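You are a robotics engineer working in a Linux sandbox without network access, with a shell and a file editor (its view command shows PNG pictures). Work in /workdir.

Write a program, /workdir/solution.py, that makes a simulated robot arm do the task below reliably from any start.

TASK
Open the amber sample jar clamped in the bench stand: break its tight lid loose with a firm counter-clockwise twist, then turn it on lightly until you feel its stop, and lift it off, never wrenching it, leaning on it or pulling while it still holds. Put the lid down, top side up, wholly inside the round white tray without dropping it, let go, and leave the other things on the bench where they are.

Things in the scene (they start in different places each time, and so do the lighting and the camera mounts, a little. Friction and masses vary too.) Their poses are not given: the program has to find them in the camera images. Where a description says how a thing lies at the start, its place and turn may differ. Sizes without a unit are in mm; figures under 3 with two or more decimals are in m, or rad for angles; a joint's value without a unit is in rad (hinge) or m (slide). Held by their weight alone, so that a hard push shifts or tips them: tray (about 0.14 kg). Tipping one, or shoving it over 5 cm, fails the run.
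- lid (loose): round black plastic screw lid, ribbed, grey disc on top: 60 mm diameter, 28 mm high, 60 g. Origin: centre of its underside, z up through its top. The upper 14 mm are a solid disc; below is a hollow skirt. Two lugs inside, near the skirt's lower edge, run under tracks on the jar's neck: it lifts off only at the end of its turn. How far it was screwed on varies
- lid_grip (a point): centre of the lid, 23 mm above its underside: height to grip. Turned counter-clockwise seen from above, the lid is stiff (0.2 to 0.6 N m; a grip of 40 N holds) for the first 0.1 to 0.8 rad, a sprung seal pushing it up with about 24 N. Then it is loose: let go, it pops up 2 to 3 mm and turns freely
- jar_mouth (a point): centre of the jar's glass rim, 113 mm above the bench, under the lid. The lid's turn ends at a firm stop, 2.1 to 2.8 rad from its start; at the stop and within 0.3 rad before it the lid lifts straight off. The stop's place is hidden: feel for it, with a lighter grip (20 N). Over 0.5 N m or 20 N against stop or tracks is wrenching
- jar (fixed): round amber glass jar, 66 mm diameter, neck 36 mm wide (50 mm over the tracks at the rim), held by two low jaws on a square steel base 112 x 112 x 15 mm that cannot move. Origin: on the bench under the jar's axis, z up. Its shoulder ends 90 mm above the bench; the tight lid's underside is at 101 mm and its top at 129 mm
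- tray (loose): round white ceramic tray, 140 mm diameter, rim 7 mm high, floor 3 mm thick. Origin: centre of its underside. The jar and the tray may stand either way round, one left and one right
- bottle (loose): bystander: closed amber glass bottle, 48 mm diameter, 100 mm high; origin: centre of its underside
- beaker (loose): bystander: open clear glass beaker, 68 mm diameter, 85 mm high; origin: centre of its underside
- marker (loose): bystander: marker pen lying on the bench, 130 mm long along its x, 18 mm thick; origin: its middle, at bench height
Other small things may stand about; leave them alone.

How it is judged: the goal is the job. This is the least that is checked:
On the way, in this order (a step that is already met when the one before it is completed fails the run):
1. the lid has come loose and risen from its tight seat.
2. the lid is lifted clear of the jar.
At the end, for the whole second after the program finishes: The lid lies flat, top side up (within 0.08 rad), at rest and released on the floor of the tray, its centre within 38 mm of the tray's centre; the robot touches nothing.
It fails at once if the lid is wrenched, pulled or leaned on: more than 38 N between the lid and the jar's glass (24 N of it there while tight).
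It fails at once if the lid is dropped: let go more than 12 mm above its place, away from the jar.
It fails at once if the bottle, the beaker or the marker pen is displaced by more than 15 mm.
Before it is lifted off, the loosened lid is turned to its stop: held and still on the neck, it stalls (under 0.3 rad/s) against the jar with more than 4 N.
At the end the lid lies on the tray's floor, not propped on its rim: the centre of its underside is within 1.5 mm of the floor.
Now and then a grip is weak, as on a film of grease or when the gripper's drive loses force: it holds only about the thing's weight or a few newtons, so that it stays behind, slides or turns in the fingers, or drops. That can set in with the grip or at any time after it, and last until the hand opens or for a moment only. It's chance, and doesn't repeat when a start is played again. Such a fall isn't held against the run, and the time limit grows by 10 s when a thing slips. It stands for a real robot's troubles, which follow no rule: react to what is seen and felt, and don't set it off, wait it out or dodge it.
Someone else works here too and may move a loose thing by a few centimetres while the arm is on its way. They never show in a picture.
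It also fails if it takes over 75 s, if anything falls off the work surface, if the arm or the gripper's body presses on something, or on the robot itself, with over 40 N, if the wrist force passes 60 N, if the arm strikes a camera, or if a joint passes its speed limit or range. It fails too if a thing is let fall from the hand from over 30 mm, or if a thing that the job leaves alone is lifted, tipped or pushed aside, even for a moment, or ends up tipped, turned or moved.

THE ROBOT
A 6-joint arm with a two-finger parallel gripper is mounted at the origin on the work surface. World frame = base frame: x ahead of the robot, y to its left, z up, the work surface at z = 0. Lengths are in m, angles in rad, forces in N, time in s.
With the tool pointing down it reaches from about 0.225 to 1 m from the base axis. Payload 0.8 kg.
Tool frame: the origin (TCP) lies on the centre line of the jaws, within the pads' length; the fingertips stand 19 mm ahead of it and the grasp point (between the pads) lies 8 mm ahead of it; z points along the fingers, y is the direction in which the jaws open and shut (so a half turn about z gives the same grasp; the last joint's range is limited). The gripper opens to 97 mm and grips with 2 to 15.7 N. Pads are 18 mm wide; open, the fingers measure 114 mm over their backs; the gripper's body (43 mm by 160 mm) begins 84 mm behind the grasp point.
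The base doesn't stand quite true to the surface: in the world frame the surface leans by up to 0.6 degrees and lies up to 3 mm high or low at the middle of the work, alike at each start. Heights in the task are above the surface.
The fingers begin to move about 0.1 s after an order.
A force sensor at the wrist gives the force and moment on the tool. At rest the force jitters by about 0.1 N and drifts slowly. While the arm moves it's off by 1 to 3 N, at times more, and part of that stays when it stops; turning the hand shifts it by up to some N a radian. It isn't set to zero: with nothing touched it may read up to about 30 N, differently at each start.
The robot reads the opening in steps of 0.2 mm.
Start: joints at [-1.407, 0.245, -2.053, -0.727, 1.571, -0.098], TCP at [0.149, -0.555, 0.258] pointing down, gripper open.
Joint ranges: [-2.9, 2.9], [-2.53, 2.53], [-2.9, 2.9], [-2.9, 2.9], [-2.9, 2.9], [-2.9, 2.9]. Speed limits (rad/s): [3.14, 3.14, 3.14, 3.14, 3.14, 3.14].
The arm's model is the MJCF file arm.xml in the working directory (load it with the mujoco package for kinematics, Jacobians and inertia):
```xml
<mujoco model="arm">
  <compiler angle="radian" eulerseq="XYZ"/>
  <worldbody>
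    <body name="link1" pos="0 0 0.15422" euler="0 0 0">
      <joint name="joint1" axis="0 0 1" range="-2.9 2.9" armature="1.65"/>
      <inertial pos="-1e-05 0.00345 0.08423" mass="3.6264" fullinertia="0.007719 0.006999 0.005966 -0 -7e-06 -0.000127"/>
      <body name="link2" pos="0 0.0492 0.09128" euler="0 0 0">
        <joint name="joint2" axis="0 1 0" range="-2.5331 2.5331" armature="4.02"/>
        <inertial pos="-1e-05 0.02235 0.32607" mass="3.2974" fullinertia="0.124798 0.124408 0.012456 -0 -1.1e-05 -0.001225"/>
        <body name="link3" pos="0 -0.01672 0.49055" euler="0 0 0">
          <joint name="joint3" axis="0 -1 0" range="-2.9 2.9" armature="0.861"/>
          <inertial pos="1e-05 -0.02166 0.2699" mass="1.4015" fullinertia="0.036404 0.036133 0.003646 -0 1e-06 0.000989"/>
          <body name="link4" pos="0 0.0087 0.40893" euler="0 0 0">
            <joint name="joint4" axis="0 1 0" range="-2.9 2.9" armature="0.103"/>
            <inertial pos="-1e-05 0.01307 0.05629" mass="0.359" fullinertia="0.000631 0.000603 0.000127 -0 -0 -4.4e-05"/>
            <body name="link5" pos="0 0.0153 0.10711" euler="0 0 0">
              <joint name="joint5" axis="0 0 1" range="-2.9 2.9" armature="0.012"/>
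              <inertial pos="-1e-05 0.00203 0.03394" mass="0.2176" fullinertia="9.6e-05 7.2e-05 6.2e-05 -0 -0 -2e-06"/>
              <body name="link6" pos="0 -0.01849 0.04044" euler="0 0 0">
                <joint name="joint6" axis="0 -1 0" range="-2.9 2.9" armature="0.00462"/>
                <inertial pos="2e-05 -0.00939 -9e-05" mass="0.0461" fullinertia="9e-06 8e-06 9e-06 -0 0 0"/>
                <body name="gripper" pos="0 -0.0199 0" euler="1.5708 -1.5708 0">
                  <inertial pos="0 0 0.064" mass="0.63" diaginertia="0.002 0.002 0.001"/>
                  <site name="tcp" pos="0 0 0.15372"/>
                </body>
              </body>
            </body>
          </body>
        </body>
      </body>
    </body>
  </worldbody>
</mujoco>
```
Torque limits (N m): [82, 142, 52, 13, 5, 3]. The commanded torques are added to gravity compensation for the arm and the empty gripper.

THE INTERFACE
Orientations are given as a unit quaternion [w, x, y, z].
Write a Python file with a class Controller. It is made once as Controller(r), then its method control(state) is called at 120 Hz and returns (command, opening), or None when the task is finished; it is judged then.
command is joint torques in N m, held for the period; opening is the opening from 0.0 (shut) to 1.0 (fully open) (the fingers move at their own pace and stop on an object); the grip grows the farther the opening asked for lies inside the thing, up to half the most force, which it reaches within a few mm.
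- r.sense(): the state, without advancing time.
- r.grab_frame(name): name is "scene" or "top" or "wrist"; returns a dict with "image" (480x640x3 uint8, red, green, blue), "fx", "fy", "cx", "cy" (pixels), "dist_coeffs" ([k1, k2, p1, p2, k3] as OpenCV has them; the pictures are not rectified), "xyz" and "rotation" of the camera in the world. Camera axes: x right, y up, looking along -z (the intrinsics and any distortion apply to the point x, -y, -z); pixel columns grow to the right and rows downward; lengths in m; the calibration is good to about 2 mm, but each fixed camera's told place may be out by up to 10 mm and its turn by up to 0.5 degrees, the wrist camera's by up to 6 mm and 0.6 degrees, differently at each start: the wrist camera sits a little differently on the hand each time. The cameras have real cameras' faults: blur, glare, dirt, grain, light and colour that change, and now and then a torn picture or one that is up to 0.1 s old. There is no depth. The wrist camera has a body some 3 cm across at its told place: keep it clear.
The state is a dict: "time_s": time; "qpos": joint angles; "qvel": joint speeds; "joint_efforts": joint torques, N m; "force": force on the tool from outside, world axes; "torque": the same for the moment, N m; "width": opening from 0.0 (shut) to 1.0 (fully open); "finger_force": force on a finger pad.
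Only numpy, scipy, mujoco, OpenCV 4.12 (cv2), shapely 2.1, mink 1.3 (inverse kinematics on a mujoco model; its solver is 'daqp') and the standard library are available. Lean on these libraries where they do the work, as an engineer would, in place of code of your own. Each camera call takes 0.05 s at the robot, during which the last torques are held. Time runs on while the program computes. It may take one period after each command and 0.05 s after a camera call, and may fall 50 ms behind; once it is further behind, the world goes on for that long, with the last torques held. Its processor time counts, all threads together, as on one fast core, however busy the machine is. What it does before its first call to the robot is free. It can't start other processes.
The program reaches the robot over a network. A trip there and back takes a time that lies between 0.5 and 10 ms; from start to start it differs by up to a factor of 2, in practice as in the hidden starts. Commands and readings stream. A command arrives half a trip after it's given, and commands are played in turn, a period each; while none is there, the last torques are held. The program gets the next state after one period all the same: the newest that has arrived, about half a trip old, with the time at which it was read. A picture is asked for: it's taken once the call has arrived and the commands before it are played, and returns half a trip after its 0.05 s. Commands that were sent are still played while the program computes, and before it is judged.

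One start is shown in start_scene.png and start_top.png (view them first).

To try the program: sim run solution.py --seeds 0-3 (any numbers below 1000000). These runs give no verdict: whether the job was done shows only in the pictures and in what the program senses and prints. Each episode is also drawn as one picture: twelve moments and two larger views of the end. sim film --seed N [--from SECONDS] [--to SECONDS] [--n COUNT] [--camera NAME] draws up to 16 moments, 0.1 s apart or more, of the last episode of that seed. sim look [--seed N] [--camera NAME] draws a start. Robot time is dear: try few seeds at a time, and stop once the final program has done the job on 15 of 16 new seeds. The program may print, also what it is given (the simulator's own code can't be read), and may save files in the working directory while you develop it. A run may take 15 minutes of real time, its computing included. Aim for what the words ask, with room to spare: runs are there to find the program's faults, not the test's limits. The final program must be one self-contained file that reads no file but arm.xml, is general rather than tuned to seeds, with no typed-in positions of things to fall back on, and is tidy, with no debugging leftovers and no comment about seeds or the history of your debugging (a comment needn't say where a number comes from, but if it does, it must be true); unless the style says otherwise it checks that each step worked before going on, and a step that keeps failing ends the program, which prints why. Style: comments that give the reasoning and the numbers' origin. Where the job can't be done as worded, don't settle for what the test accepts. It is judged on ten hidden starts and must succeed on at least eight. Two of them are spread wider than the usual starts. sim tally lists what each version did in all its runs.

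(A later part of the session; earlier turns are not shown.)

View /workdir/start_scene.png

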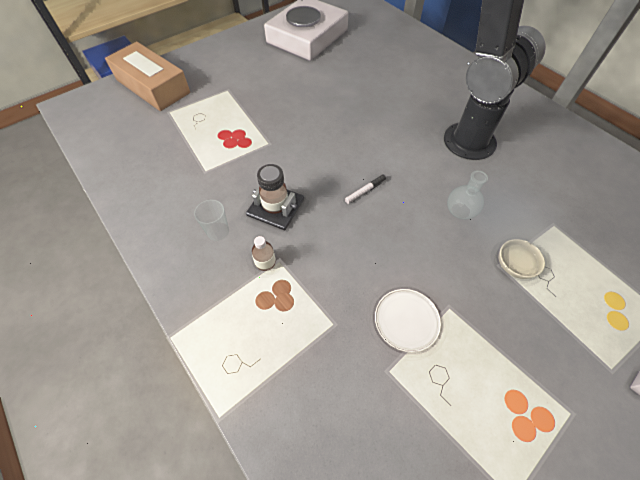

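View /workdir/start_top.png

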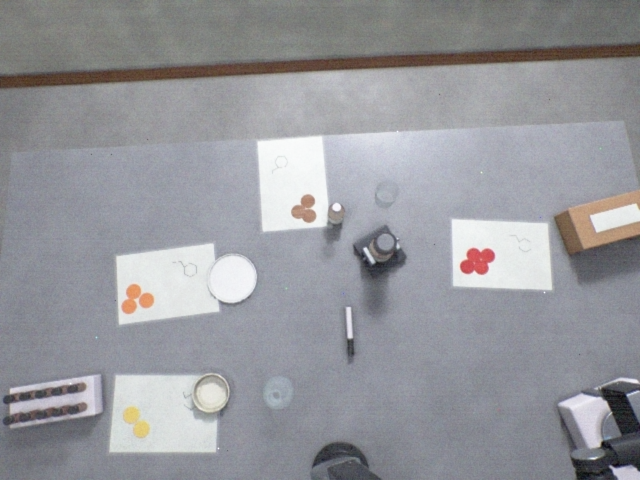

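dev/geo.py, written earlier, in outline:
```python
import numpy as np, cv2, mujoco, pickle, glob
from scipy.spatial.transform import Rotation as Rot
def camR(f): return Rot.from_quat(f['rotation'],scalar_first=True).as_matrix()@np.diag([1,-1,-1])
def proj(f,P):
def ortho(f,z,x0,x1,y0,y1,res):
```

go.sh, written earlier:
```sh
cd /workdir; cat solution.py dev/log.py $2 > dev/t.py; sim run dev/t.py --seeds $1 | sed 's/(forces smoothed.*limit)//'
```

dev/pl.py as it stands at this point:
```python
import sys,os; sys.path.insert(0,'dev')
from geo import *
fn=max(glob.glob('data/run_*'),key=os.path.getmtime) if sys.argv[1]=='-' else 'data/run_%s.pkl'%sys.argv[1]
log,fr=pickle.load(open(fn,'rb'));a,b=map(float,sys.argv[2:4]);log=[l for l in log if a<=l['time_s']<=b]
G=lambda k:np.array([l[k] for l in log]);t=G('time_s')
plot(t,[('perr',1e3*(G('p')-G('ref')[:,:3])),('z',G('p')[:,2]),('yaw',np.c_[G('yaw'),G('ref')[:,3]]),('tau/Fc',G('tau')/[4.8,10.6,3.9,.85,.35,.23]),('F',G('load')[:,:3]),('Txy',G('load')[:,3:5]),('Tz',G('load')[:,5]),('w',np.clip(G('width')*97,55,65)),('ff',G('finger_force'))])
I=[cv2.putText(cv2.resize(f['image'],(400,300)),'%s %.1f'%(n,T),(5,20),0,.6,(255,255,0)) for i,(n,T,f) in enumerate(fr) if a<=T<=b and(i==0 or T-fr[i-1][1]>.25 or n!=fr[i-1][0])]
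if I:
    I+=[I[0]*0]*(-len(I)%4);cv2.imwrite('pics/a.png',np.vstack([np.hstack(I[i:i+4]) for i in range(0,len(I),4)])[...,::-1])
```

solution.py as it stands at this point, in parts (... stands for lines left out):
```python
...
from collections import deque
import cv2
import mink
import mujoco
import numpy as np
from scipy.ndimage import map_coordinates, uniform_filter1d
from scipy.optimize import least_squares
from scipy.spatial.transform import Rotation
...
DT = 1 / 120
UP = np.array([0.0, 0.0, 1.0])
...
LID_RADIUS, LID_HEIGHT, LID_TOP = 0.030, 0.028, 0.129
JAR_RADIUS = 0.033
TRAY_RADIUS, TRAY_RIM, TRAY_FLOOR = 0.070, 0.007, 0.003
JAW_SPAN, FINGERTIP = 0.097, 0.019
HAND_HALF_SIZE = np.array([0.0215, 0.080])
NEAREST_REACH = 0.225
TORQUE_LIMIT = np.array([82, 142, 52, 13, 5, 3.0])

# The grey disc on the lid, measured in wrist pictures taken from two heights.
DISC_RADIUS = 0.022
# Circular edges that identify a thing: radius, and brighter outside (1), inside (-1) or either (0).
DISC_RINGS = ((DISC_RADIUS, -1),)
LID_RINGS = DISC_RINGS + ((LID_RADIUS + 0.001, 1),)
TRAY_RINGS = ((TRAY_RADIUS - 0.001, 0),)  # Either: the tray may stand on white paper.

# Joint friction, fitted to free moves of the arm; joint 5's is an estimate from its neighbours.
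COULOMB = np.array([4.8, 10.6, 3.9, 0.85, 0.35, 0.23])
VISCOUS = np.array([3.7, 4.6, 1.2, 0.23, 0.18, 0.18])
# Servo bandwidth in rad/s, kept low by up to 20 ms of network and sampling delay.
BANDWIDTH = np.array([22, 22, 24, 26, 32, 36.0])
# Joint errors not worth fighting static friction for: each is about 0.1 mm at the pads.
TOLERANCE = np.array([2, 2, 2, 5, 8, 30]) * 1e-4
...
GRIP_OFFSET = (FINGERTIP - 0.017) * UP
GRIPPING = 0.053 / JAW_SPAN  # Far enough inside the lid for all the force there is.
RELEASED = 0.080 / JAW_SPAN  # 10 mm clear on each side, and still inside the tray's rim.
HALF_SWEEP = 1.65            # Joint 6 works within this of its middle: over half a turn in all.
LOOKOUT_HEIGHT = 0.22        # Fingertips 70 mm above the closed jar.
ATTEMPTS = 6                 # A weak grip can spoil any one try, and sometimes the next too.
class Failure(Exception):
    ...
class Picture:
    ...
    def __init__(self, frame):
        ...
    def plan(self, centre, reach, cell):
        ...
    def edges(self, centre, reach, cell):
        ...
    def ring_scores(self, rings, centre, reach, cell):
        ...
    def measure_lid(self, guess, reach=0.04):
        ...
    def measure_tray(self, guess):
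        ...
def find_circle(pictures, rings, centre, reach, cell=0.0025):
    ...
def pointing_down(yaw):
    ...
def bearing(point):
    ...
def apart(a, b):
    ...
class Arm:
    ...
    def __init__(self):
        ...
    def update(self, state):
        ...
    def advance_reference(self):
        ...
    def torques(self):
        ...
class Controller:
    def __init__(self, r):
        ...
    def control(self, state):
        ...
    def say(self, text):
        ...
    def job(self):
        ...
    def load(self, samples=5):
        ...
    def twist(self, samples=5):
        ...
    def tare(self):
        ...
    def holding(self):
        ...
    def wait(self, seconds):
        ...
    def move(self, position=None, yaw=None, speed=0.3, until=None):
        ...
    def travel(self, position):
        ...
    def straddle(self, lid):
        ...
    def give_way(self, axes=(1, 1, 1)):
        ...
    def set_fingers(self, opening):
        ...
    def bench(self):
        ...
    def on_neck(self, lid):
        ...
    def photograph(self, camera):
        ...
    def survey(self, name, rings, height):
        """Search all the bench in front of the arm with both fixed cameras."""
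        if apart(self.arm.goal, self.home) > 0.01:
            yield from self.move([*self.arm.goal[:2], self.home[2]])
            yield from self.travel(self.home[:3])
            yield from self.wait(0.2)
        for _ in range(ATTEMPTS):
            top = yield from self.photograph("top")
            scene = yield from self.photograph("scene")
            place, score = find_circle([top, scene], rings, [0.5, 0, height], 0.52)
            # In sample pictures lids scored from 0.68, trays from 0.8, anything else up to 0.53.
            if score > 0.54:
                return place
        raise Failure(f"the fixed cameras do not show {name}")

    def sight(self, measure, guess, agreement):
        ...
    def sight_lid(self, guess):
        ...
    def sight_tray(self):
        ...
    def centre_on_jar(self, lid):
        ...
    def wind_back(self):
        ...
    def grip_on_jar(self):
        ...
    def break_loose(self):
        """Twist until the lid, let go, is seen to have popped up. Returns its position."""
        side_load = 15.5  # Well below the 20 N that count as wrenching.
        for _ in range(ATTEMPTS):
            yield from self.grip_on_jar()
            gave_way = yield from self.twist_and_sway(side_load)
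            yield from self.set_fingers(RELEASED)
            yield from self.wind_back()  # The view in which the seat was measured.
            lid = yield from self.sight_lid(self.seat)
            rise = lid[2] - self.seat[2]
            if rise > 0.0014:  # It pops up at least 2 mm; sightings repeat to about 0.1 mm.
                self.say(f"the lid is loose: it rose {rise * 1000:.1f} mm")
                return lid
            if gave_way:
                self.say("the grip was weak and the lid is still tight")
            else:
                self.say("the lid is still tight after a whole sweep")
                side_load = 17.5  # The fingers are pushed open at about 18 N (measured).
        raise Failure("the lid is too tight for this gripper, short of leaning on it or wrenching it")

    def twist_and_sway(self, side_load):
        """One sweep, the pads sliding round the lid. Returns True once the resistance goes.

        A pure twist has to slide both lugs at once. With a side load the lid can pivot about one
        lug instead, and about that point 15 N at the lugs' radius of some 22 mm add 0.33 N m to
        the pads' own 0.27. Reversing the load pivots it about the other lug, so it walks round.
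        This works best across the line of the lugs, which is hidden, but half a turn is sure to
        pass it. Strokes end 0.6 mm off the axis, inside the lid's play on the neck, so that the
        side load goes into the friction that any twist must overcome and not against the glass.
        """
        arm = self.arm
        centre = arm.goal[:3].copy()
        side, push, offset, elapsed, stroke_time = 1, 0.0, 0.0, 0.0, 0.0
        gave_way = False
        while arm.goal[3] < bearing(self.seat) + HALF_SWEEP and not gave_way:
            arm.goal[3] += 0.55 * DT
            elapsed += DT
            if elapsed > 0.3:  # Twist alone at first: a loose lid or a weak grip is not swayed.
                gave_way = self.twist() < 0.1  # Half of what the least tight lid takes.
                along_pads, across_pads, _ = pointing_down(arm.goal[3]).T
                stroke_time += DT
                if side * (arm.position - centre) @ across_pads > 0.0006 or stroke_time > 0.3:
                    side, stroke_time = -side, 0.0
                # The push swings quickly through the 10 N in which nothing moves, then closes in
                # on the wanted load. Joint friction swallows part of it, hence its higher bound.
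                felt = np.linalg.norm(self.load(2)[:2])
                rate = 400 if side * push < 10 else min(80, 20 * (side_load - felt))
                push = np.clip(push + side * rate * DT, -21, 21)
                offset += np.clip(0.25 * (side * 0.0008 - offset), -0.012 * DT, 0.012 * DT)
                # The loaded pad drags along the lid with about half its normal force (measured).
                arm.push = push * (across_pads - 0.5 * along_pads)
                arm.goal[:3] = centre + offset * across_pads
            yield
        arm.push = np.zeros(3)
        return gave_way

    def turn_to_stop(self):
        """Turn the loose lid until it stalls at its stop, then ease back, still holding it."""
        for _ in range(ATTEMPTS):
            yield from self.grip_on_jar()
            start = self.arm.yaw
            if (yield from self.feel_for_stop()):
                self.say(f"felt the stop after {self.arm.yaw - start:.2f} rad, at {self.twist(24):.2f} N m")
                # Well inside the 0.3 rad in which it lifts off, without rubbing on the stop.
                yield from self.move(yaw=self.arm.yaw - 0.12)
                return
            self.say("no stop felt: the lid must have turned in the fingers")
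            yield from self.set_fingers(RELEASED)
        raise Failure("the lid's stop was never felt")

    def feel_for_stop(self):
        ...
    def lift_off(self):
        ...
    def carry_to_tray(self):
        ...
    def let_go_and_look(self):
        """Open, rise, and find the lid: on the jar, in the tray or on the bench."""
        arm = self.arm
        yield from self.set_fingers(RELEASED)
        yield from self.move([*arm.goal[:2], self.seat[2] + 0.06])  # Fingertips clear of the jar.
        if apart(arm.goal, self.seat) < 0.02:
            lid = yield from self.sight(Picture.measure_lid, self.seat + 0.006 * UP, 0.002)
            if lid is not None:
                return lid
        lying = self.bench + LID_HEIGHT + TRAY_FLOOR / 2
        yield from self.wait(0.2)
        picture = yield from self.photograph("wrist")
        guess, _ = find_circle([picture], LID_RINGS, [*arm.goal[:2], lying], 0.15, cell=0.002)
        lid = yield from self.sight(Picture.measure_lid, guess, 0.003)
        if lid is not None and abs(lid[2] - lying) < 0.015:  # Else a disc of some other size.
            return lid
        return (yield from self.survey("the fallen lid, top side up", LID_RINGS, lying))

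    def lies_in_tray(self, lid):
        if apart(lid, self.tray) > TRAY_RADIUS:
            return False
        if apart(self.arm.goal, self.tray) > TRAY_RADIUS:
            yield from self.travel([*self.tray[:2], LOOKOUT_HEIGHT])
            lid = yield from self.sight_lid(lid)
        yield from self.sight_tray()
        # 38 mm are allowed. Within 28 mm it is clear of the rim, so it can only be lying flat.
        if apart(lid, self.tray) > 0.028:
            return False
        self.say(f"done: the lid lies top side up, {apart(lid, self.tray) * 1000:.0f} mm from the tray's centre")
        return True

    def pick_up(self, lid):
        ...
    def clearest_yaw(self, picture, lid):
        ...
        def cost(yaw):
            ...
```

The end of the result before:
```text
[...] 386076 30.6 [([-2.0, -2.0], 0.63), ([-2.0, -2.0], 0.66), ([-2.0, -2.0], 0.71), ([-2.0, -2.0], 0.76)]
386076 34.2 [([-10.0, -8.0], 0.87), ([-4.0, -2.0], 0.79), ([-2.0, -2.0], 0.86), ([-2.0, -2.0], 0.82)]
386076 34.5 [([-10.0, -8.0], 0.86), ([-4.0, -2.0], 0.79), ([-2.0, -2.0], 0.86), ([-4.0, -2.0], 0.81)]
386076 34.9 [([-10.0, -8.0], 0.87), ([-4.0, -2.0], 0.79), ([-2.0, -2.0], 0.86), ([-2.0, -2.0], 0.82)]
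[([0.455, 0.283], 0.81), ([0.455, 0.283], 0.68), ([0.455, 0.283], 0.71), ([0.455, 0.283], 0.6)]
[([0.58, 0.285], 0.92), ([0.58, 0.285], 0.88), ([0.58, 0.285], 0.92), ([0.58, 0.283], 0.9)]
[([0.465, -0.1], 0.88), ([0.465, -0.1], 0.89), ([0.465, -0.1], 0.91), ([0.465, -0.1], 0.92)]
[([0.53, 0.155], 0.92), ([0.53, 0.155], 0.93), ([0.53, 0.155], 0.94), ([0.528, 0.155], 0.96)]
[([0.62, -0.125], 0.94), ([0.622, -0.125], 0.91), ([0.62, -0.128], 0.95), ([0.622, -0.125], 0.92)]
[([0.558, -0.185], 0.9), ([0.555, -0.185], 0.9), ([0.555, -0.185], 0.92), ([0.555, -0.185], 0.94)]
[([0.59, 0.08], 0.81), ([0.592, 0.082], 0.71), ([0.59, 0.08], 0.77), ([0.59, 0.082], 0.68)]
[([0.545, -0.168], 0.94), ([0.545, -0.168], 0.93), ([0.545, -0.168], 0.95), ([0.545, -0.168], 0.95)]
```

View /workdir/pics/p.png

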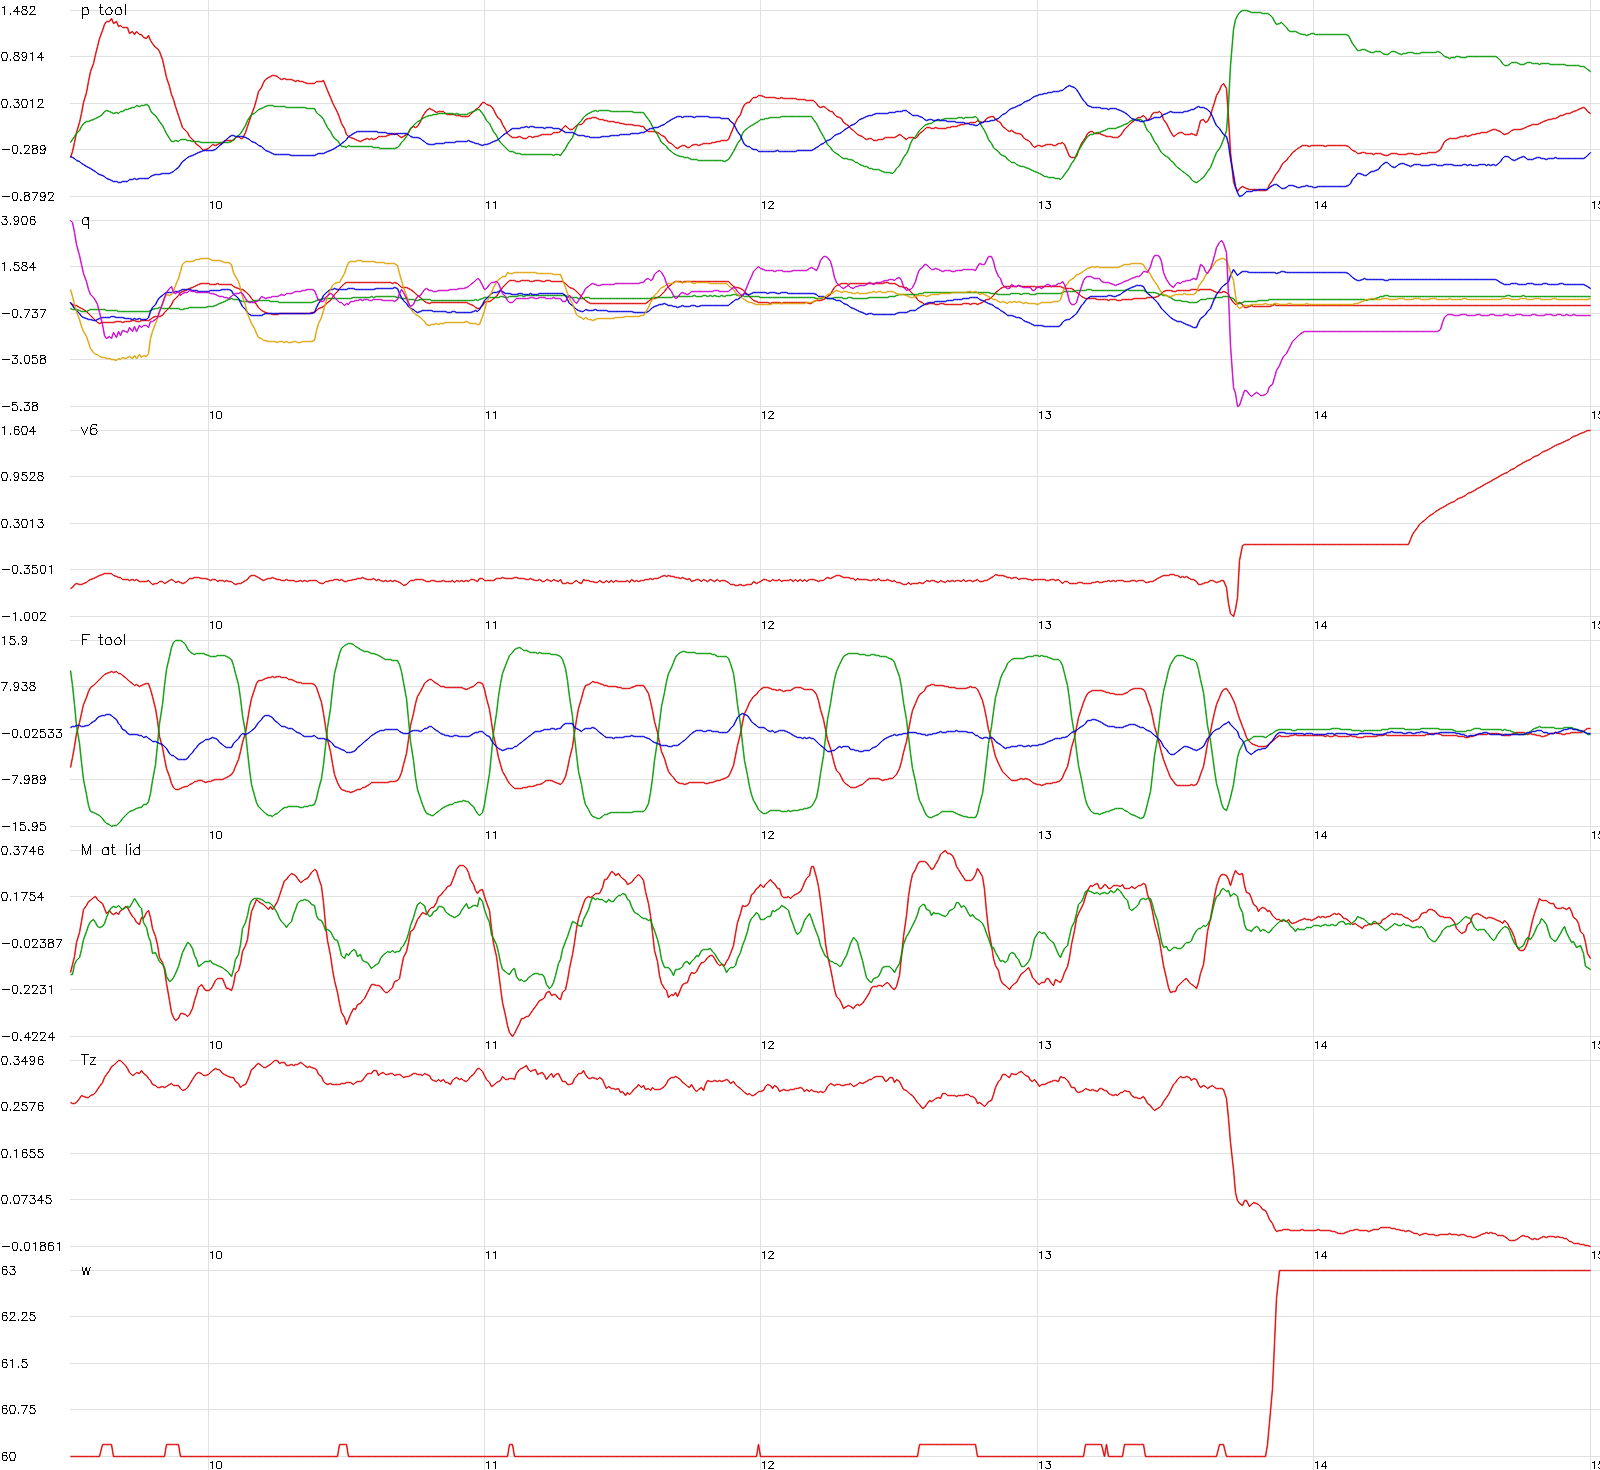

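```bash
cd /workdir; python - <<'E'
s=open('solution.py').read()
s=s.replace('''TRAY_RINGS = ((TRAY_RADIUS - 0.001, 0),)  # Either: the tray may stand on white paper.
''','''# The first finds the rim even on white paper; the second tells it from the held lid's dark outline.
TRAY_RINGS = ((TRAY_RADIUS - 0.001, 0), (TRAY_RADIUS, -1))
''')
a=s.index("        side, push, offset, elapsed");b=s.index("    def turn_to_stop")
s=s[:a]+'''        side, push, offset = 1, 0.0, 0.0
        stroke_time = stiff_time = free_time = 0.0
        # One lug can come free before the other, so the hand turns on for half a second.
        while arm.goal[3] < bearing(self.seat) + HALF_SWEEP and free_time < 0.5:
            arm.goal[3] += 0.55 * DT
            along_pads, across_pads, _ = pointing_down(arm.goal[3]).T
            if self.twist(2) > 0.1:  # Half of what the least tight lid takes.
                stiff_time, free_time = stiff_time + DT, 0.0
            else:
                stiff_time, free_time = 0.0, free_time + DT
            if stiff_time > 0.2:  # Sway only while the lid is resisting a plain twist.
                stroke_time += DT
                if side * (arm.position - centre) @ across_pads > 0.0006 or stroke_time > 0.3:
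                    side, push, stroke_time = -side, 0.0, 0.0
                # The push rises quickly through the 8 N in which nothing moves, then closes in
                # on the wanted load. Joint friction swallows part of it, hence its higher bound.
                felt = np.linalg.norm(self.load(2)[:2])
                push = min(21, push + DT * (300 if push < 8 else min(90, 15 * (side_load - felt))))
                aim = side * 0.0008
            else:
                push = aim = stroke_time = 0.0
            offset += np.clip(0.25 * (aim - offset), -0.012 * DT, 0.012 * DT)
            arm.goal[:3] = centre + offset * across_pads
            # The loaded pad drags along the lid with about half its normal force (measured).
            arm.push = side * push * (across_pads - 0.5 * along_pads)
            yield
        arm.push = np.zeros(3)
        return free_time >= 0.5

'''+s[b:]
s=s.replace("trays from 0.8, anything","trays from 0.71, anything").replace("the grip was weak and the lid is still tight","the twist met no resistance, but the lid has not risen")
open('solution.py','w').write(s)
E
cat > dev/ex8.py <<'E'
_bl=Controller.break_loose
def bl(s):
    lid=yield from _bl(s); arm=s.arm; print('offset',(lid-s.seat)*1e3)
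    for dy in(0,1.57):
      for sg in(1,-1):
        yield from s.move(s.seat+GRIP_OFFSET,bearing(s.seat)-HALF_SWEEP+dy); yield from s.set_fingers(.064/.097); yield from s.tare(); y=arm.axes[:,1]
        for i in range(200):
            if -sg*s.load()[:3]@y>2.5: break
            arm.goal[:3]+=sg*y*.005*DT; yield
        p=arm.position; b=yield from s.sight_lid(s.seat); print('play: lid %.2f hand %.2f'%((b-s.seat)@y*1e3,(p-s.seat)@y*1e3-2*sg),(b-s.seat)*1e3)
    yield from s.set_fingers(RELEASED)
    return lid
Controller.break_loose=bl
E
bash dev/go.sh 5 dev/ex8.py; bash dev/go.sh 7-9
```

```text
seed 5: ran (43.73 s, 0.17 s of it while the program computed)
  peaks : {'wrist_N': 16.35, 'joint_speed': 0.66}
  printed:
     17.9 s  the lid is loose: it rose 2.0 mm
    offset [ 0.247  -0.3904  1.9687]
    play: lid 2.32 hand 2.08 [-1.8136  1.4564  2.1216]
    play: lid -1.57 hand -1.31 [ 1.2487 -0.9428  1.9608]
    play: lid 0.57 hand 0.51 [ 0.7883 -1.2851  1.8887]
    play: lid -1.42 hand -1.24 [1.9179 0.3639 2.2469]
     32.5 s  felt the stop after 1.28 rad, at 0.19 N m
     34.6 s  the lid is off
     42.2 s  done: the lid lies top side up, 1 mm from the tray's centre
    /workdir/data/run_360668.pkl
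seed 5 drawn, picture: /workdir/pics/film_28_5.png
1 run
seed 7: ran (34.92 s, 0.12 s of it while the program computed)
  peaks : {'wrist_N': 16.31, 'joint_speed': 0.66}
  printed:
     18.5 s  the lid is loose: it rose 2.1 mm
     23.0 s  felt the stop after 1.72 rad, at 0.19 N m
     25.1 s  the lid is off
     33.4 s  done: the lid lies top side up, 0 mm from the tray's centre
    /workdir/data/run_344419.pkl
seed 8: ran (32.85 s, 0.13 s of it while the program computed)
  peaks : {'wrist_N': 15.61, 'joint_speed': 0.66}; upsets: ['tray was moved 16 mm at 24.2 s']
  printed:
     16.6 s  the lid is loose: it rose 2.0 mm
     21.1 s  felt the stop after 1.70 rad, at 0.20 N m
     23.2 s  the lid is off
     31.4 s  done: the lid lies top side up, 1 mm from the tray's centre
    /workdir/data/run_382596.pkl
seed 9: ran (32.8 s, 0.12 s of it while the program computed)
  peaks : {'wrist_N': 16.46, 'joint_speed': 0.66}; upsets: ['tray was moved 22 mm at 24.6 s']
  printed:
     17.5 s  the lid is loose: it rose 2.1 mm
     21.9 s  felt the stop after 1.69 rad, at 0.20 N m
     24.0 s  the lid is off
     31.3 s  done: the lid lies top side up, 6 mm from the tray's centre
    /workdir/data/run_363643.pkl
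seed 7 drawn, picture: /workdir/pics/film_31_7.png
seed 8 drawn, picture: /workdir/pics/film_31_8.png
seed 9 drawn, picture: /workdir/pics/film_31_9.png
3 run
```

```bash
cd /workdir; python dev/pl.py 344419 9 33; bash dev/go.sh 10-15
```

View /workdir/pics/p.png

```text
seed 10: ran (31.47 s, 0.1 s of it while the program computed)
  peaks : {'wrist_N': 16.07, 'joint_speed': 0.66}
  printed:
     15.3 s  the lid is loose: it rose 1.9 mm
     19.9 s  felt the stop after 1.75 rad, at 0.20 N m
     21.9 s  the lid is off
     30.0 s  done: the lid lies top side up, 1 mm from the tray's centre
    /workdir/data/run_387863.pkl
seed 11: ran (31.23 s, 0.12 s of it while the program computed)
  peaks : {'wrist_N': 16.34, 'joint_speed': 0.66}
  printed:
     15.3 s  the lid is loose: it rose 1.9 mm
     19.8 s  felt the stop after 1.76 rad, at 0.20 N m
     21.9 s  the lid is off
     29.8 s  done: the lid lies top side up, 0 mm from the tray's centre
    /workdir/data/run_355535.pkl
seed 12: ran (33.47 s, 0.09 s of it while the program computed)
  peaks : {'wrist_N': 17.27, 'joint_speed': 0.66}
  printed:
     17.9 s  the lid is loose: it rose 2.1 mm
     22.4 s  felt the stop after 1.68 rad, at 0.19 N m
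     24.5 s  the lid is off
     32.0 s  done: the lid lies top side up, 0 mm from the tray's centre
    /workdir/data/run_368201.pkl
seed 13: ran (31.9 s, 0.11 s of it while the program computed)
  peaks : {'wrist_N': 16.41, 'joint_speed': 0.66}; upsets: ['tray was moved 32 mm at 3.0 s']
  printed:
     16.7 s  the lid is loose: it rose 1.8 mm
     21.0 s  felt the stop after 1.66 rad, at 0.19 N m
     23.1 s  the lid is off
     30.4 s  done: the lid lies top side up, 2 mm from the tray's centre
    /workdir/data/run_384980.pkl
seed 14: ran (34.7 s, 0.13 s of it while the program computed)
  peaks : {'wrist_N': 17.23, 'joint_speed': 0.66}
  printed:
     19.1 s  the lid is loose: it rose 2.0 mm
     23.6 s  felt the stop after 1.73 rad, at 0.20 N m
     25.7 s  the lid is off
     33.2 s  done: the lid lies top side up, 1 mm from the tray's centre
    /workdir/data/run_381299.pkl
seed 15: ran (33.57 s, 0.11 s of it while the program computed)
  peaks : {'wrist_N': 16.82, 'joint_speed': 0.66}
  printed:
     11.7 s  the twist met no resistance, but the lid has not risen
     17.0 s  the lid is loose: it rose 2.0 mm
     21.6 s  felt the stop after 1.77 rad, at 0.20 N m
     23.6 s  the lid is off
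     32.1 s  done: the lid lies top side up, 3 mm from the tray's centre
    /workdir/data/run_360362.pkl
seed 10 drawn, picture: /workdir/pics/film_37_10.png
seed 11 drawn, picture: /workdir/pics/film_37_11.png
seed 12 drawn, picture: /workdir/pics/film_37_12.png
seed 13 drawn, picture: /workdir/pics/film_37_13.png
seed 14 drawn, picture: /workdir/pics/film_37_14.png
seed 15 drawn, picture: /workdir/pics/film_37_15.png
6 run
```

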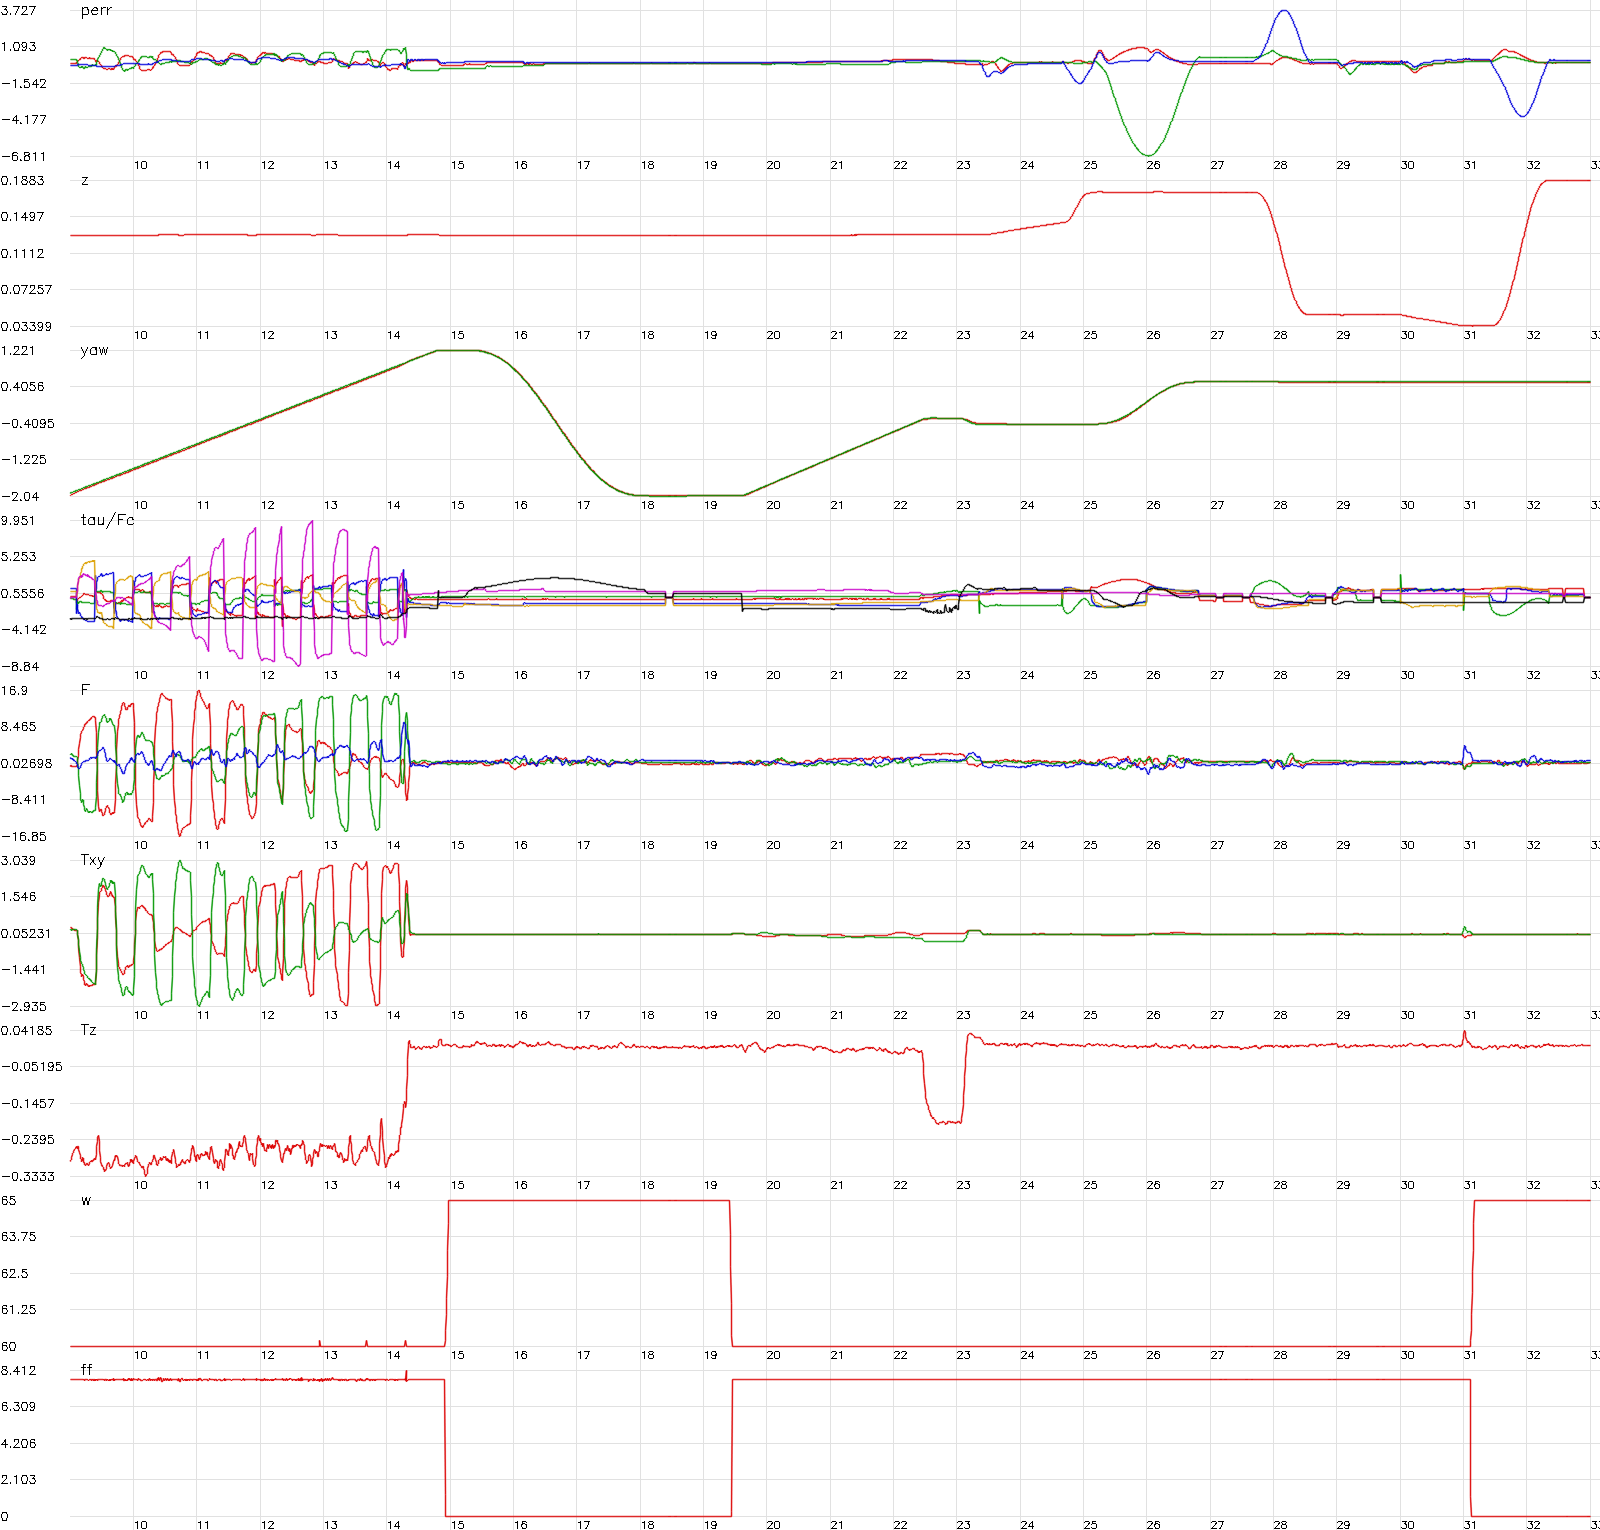

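```bash
cd /workdir; mk(){ cat > dev/ex9.py <<E
_ct=Controller.control
def ct(s,st):
    o=_ct(s,st)
    if o is None: return o
    p=s.arm.position
    if not hasattr(s,'t0') and s.seat is not None and s.holding() and ($1): s.t0=st['time_s']; print('inject',s.t0)
    if hasattr(s,'t0') and st['time_s']<s.t0+.35: return o[0],.635
    return o
Controller.control=ct
E
}
declare -f mk > dev/mk.sh
mk "p[2]>s.seat[2]+.022"; bash dev/go.sh 16 dev/ex9.py
mk "apart(p,s.seat)>.10"; bash dev/go.sh 17-18 dev/ex9.py
mk "apart(p,s.seat)>.012"; bash dev/go.sh 19 dev/ex9.py
```

```text
seed 16: ran (32.16 s, 0.13 s of it while the program computed)
  peaks : {'wrist_N': 16.04, 'joint_speed': 0.66}; upsets: ['tray was moved 20 mm at 23.3 s']
  printed:
     15.8 s  the lid is loose: it rose 2.0 mm
     20.2 s  felt the stop after 1.69 rad, at 0.20 N m
    inject 22.025
     22.3 s  the lid is off
     24.4 s  the lid slipped out on the way
     30.7 s  giving up: the fixed cameras do not show the fallen lid, top side up
    /workdir/data/run_358716.pkl
seed 16 drawn, picture: /workdir/pics/film_38_16.png
1 run
seed 17: ran (44.55 s, 0.19 s of it while the program computed)
  peaks : {'wrist_N': 15.03, 'joint_speed': 0.66}
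  printed:
     15.6 s  the lid is loose: it rose 2.1 mm
     20.1 s  felt the stop after 1.70 rad, at 0.19 N m
     22.2 s  the lid is off
    inject 22.7417
     24.1 s  the lid slipped out on the way
     35.3 s  picked the lid up again
     43.0 s  done: the lid lies top side up, 1 mm from the tray's centre
    /workdir/data/run_386428.pkl
seed 18: ran (39.97 s, 0.2 s of it while the program computed)
  peaks : {'wrist_N': 16.6, 'joint_speed': 0.66}; upsets: ['tray was moved 35 mm at 23.7 s']
  printed:
     16.6 s  the lid is loose: it rose 2.1 mm
     20.9 s  felt the stop after 1.68 rad, at 0.20 N m
     23.0 s  the lid is off
    inject 23.6083
     24.6 s  the lid slipped out on the way
     31.6 s  picked the lid up again
     38.4 s  done: the lid lies top side up, 2 mm from the tray's centre
    /workdir/data/run_372497.pkl
seed 17 drawn, picture: /workdir/pics/film_40_17.png
seed 18 drawn, picture: /workdir/pics/film_40_18.png
2 run
seed 19: ran (37.63 s, 0.12 s of it while the program computed)
  peaks : {'wrist_N': 17.49, 'joint_speed': 0.66}
  printed:
     18.7 s  the lid is loose: it rose 2.0 mm
     23.2 s  felt the stop after 1.77 rad, at 0.20 N m
     25.3 s  the lid is off
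    inject 25.575
     27.4 s  the lid slipped out on the way
     36.2 s  giving up: the wrist camera does not show the lid, top side up, where it should be
    /workdir/data/run_386294.pkl
seed 19 drawn, picture: /workdir/pics/film_41_19.png
1 run
```

```bash
cd /workdir; python - <<'E'
import sys; sys.path[:0]=['dev','.']
from geo import *
rows=[]
for k,t0 in(('358716',23),('386294',26),('386428',24)):
    log,fr=pickle.load(open(f'data/run_{k}.pkl','rb'))
    g=lambda nm:([f['image'] for n,t,f in fr if n==nm and t<37])[-1]
    rows.append(np.hstack([g('top'),g('scene'),g('wrist')]))
cv2.imwrite('pics/a.png',np.vstack(rows)[...,::-1])
E
```

View /workdir/pics/a.png

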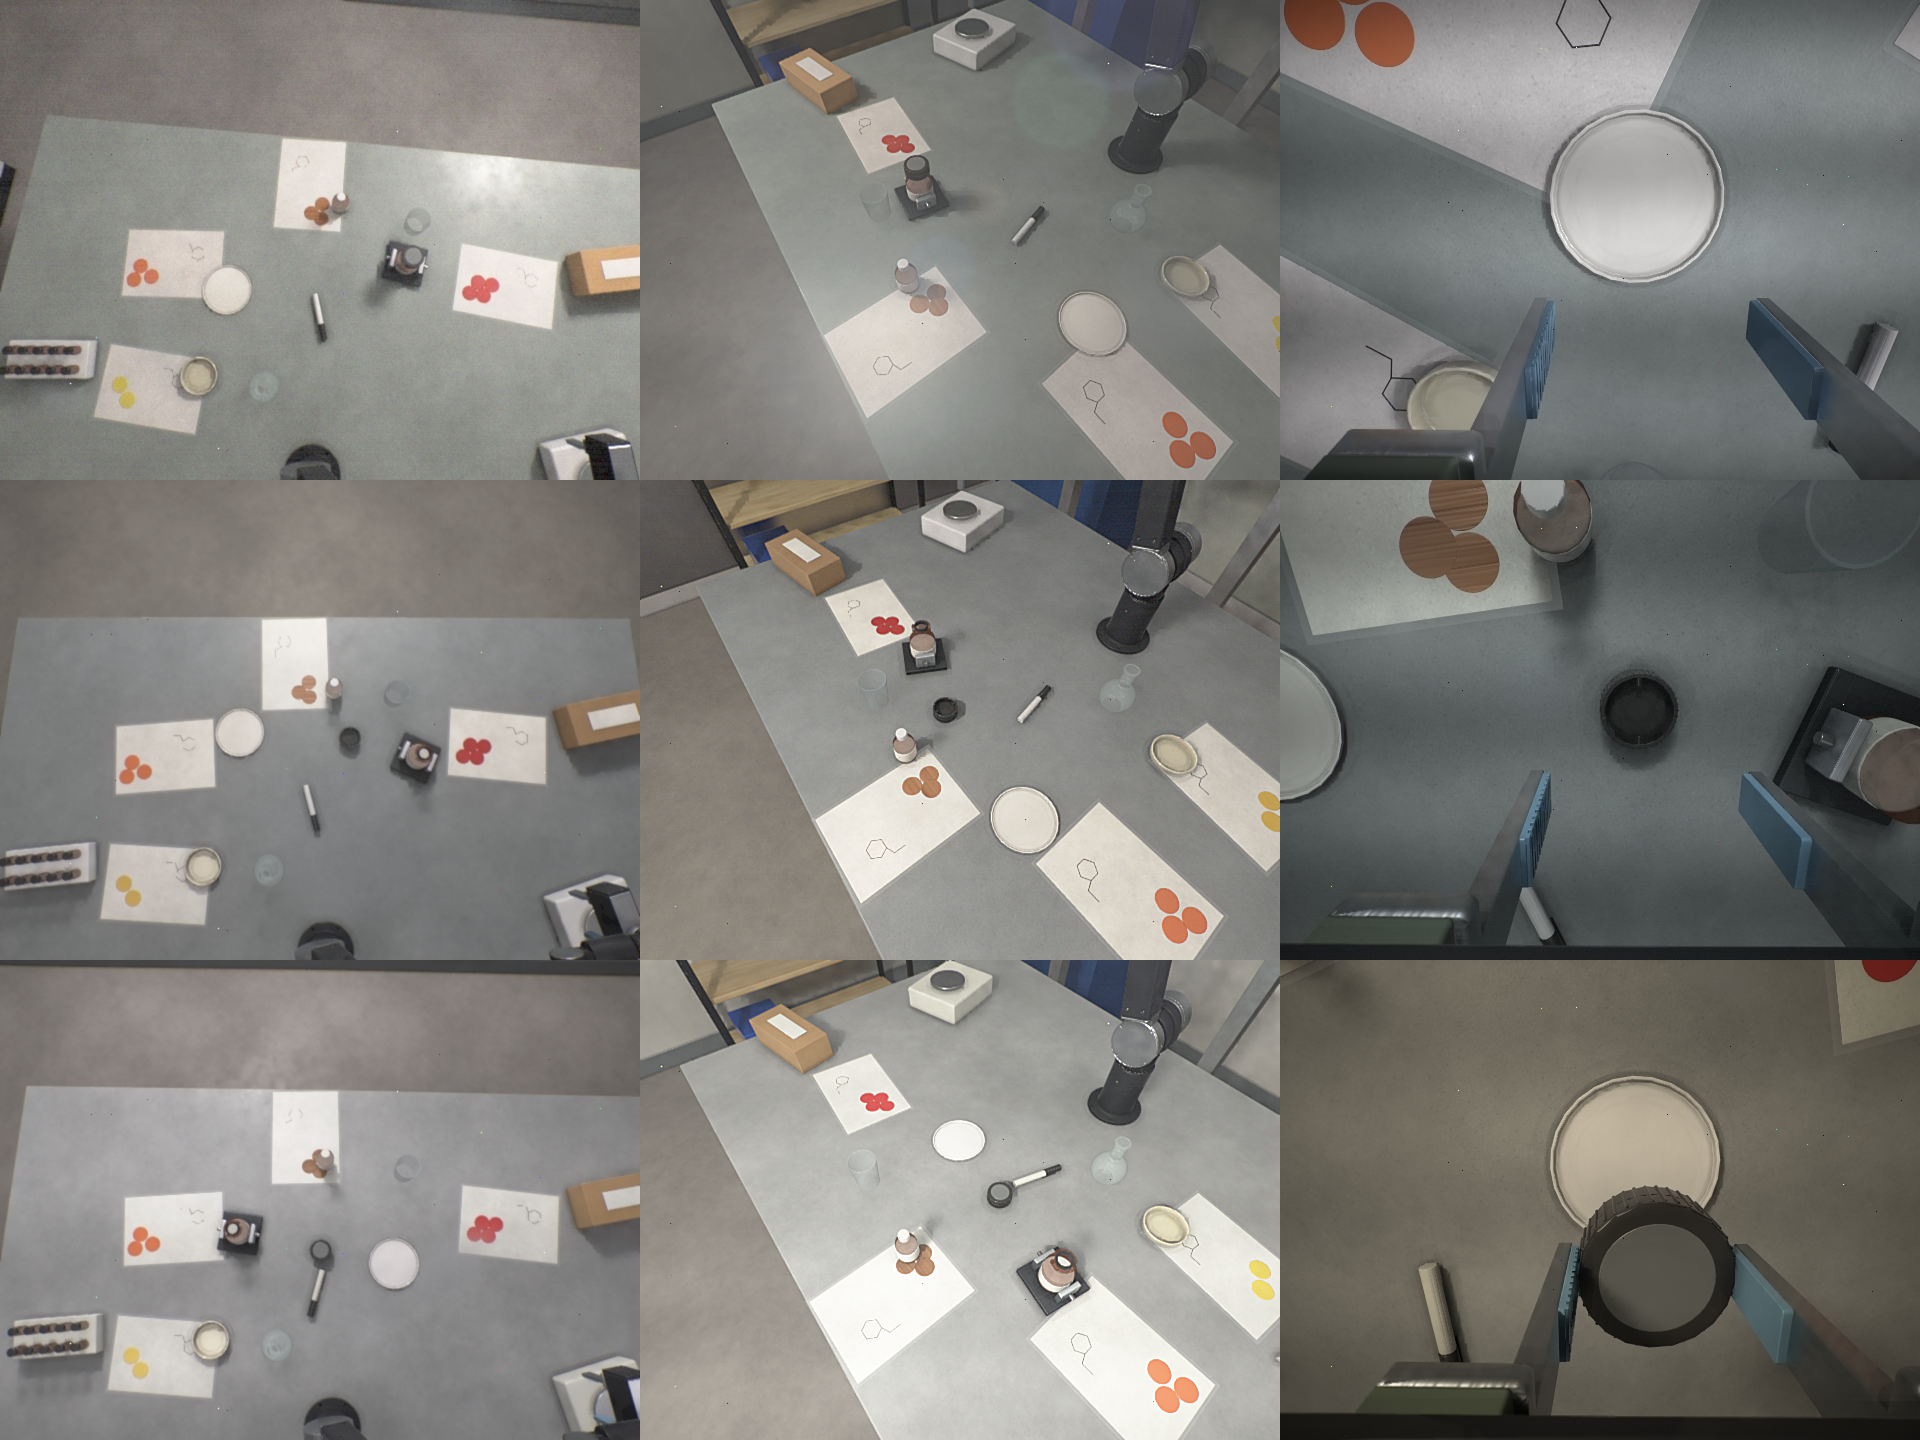

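```bash
cd /workdir; python - <<'E'
s=open('solution.py').read()
a=s.index("        yield from self.move([*arm.goal[:2], self.seat[2] + 0.06])");b=s.index("    def lies_in_tray")
s=s[:a]+'''        height = self.seat[2] + 0.06  # Fingertips clear of the jar, even with the lid lying on it.
        lying = self.bench + LID_HEIGHT + TRAY_FLOOR / 2
        for place in (arm.goal[:2].copy(), self.seat[:2]):
            yield from self.travel([*place, height])
            if apart(place, self.seat) < 0.02:
                lid = yield from self.sight(Picture.measure_lid, self.seat + 0.006 * UP, 0.002)
                if lid is not None and abs(lid[2] - self.seat[2]) < 0.02:
                    return lid
            yield from self.wait(0.2)
            picture = yield from self.photograph("wrist")
            guess, _ = find_circle([picture], LID_RINGS, [*place, lying], 0.15, cell=0.002)
            lid = yield from self.sight(Picture.measure_lid, guess, 0.003)
            if lid is not None and abs(lid[2] - lying) < 0.015:  # Else a disc of some other size.
                return lid
        return (yield from self.survey("the fallen lid, top side up", LID_RINGS, lying))

'''+s[b:]
open('solution.py','w').write(s)
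E
cat > dev/stat.py <<'E'
import sys,os; sys.path[:0]=['dev','.']
from geo import *
import solution as S
_ls=S.least_squares;fits=[]
def ls(*a,**k):
    r=_ls(*a,**k);fits.append(np.mean(abs(r.fun)<.0007));return r
S.least_squares=ls
for fn in sorted(glob.glob('data/run_*'),key=os.path.getmtime)[-int(sys.argv[1]):]:
    log,fr=pickle.load(open(fn,'rb'));G=lambda k:np.array([l[k] for l in log]);t=G('time_s');L=G('load');p=G('p')
    P=[S.Picture(fr[i][2]) for i in(0,1)];lid,a=S.find_circle(P,S.LID_RINGS,[.5,0,.129],.52);_,b=S.find_circle(P,S.TRAY_RINGS,[.5,0,.007],.52)
    fits.clear();[S.Picture(f).measure_lid(lid) for n,T,f in fr if n=='wrist' and T<20]
    sw=np.where((np.linalg.norm(L[:,:2],axis=1)>9)&(G('finger_force')>5))[0];i0=np.argmax(G('finger_force')>5);k=slice(i0,sw[-1]+30);c=G('ref')[i0,:3]
    print(fn[9:15],'survey %.2f %.2f err %2.0f'%(a,b,S.apart(lid,c)*1e3),'inl %.2f'%min(fits),'| side %.1f Fz %.1f..%.1f mean %.1f T %.2f off %.1f w %.1f'%(np.linalg.norm(L[k,:2],axis=1).max(),L[k,2].min(),L[k,2].max(),L[k,2].mean(),-L[k,5].min(),np.linalg.norm((p[k]-c)[:,:2],axis=1).max()*1e3,G('width')[k].max()*97),'| drop %.1f'%((c[2]-p[:,2].min())*1e3))
E
python dev/stat.py 15; . dev/mk.sh; mk "p[2]>s.seat[2]+.022"; bash dev/go.sh 16 dev/ex9.py;  mk "p[2]>s.seat[2]+.006"; bash dev/go.sh 20 dev/ex9.py
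```

```text
350535 survey 0.80 0.91 err  6 inl 0.99 | side 17.7 Fz -3.6..7.1 mean 0.3 T 0.32 off 1.2 w 80.0 | drop 103.6
360668 survey 0.78 0.95 err  9 inl 1.00 | side 17.4 Fz -6.6..5.4 mean 0.5 T 0.35 off 1.3 w 60.4 | drop 95.9
382596 survey 0.69 0.96 err  6 inl 1.00 | side 16.7 Fz -5.2..6.7 mean 1.3 T 0.29 off 1.3 w 60.2 | drop 104.1
363643 survey 0.69 0.71 err 10 inl 1.00 | side 17.1 Fz -6.2..6.4 mean 0.8 T 0.31 off 1.3 w 60.2 | drop 98.8
344419 survey 0.71 0.71 err  1 inl 1.00 | side 17.1 Fz -2.4..9.4 mean 1.4 T 0.33 off 1.0 w 60.2 | drop 96.2
355535 survey 0.66 0.71 err 10 inl 1.00 | side 16.9 Fz -5.0..5.0 mean 1.2 T 0.32 off 1.1 w 60.2 | drop 103.1
387863 survey 0.64 0.77 err  2 inl 1.00 | side 16.7 Fz -2.7..8.0 mean 1.2 T 0.32 off 1.0 w 60.2 | drop 103.7
384980 survey 0.79 0.93 err 11 inl 1.00 | side 16.8 Fz -6.0..4.8 mean 1.0 T 0.30 off 1.7 w 60.2 | drop 98.8
368201 survey 0.79 0.85 err 10 inl 1.00 | side 17.7 Fz -5.4..6.5 mean 1.4 T 0.33 off 1.7 w 60.2 | drop 96.2
381299 survey 0.82 0.86 err 10 inl 1.00 | side 17.2 Fz -6.3..4.2 mean 0.6 T 0.32 off 1.7 w 60.5 | drop 96.9
360362 survey 0.76 0.92 err  5 inl 1.00 | side 17.2 Fz -4.9..7.9 mean 0.9 T 0.31 off 1.5 w 80.0 | drop 105.0
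358716 survey 0.71 0.80 err  8 inl 1.00 | side 16.8 Fz -6.1..7.6 mean 0.6 T 0.31 off 1.1 w 60.0 | drop 1.6
372497 survey 0.81 0.80 err  5 inl 1.00 | side 17.2 Fz -5.9..4.7 mean 1.2 T 0.32 off 1.6 w 60.4 | drop 100.9
386428 survey 0.75 0.95 err 11 inl 1.00 | side 15.7 Fz -2.9..6.4 mean 1.3 T 0.28 off 1.4 w 60.0 | drop 103.5
386294 survey 0.74 0.95 err 15 inl 1.00 | side 18.0 Fz -4.9..7.9 mean 1.1 T 0.33 off 1.3 w 60.5 | drop 1.5
seed 16: ran (58.79 s, 0.28 s of it while the program computed)
  peaks : {'wrist_N': 16.04, 'joint_speed': 0.66}; upsets: ['tray was moved 20 mm at 23.3 s']
  printed:
     15.8 s  the lid is loose: it rose 2.0 mm
     20.2 s  felt the stop after 1.69 rad, at 0.20 N m
    inject 22.025
     22.3 s  the lid is off
     24.4 s  the lid slipped out on the way
     34.9 s  no stop felt: the lid must have turned in the fingers
     43.2 s  no stop felt: the lid must have turned in the fingers
     47.4 s  felt the stop after 0.03 rad, at 0.20 N m
     49.5 s  the lid is off
     57.2 s  done: the lid lies top side up, 2 mm from the tray's centre
    /workdir/data/run_358716.pkl
seed 16 drawn, picture: /workdir/pics/film_42_16.png
1 run
seed 20: ran (32.18 s, 0.13 s of it while the program computed)
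  peaks : {'wrist_N': 16.15, 'joint_speed': 0.66}; upsets: ['tray was moved 26 mm at 24.0 s']
  printed:
     16.4 s  the lid is loose: it rose 2.0 mm
     20.9 s  felt the stop after 1.76 rad, at 0.20 N m
    inject 21.6333
     23.0 s  the lid is off
     30.7 s  done: the lid lies top side up, 1 mm from the tray's centre
    /workdir/data/run_383230.pkl
seed 20 drawn, picture: /workdir/pics/film_43_20.png
1 run
```

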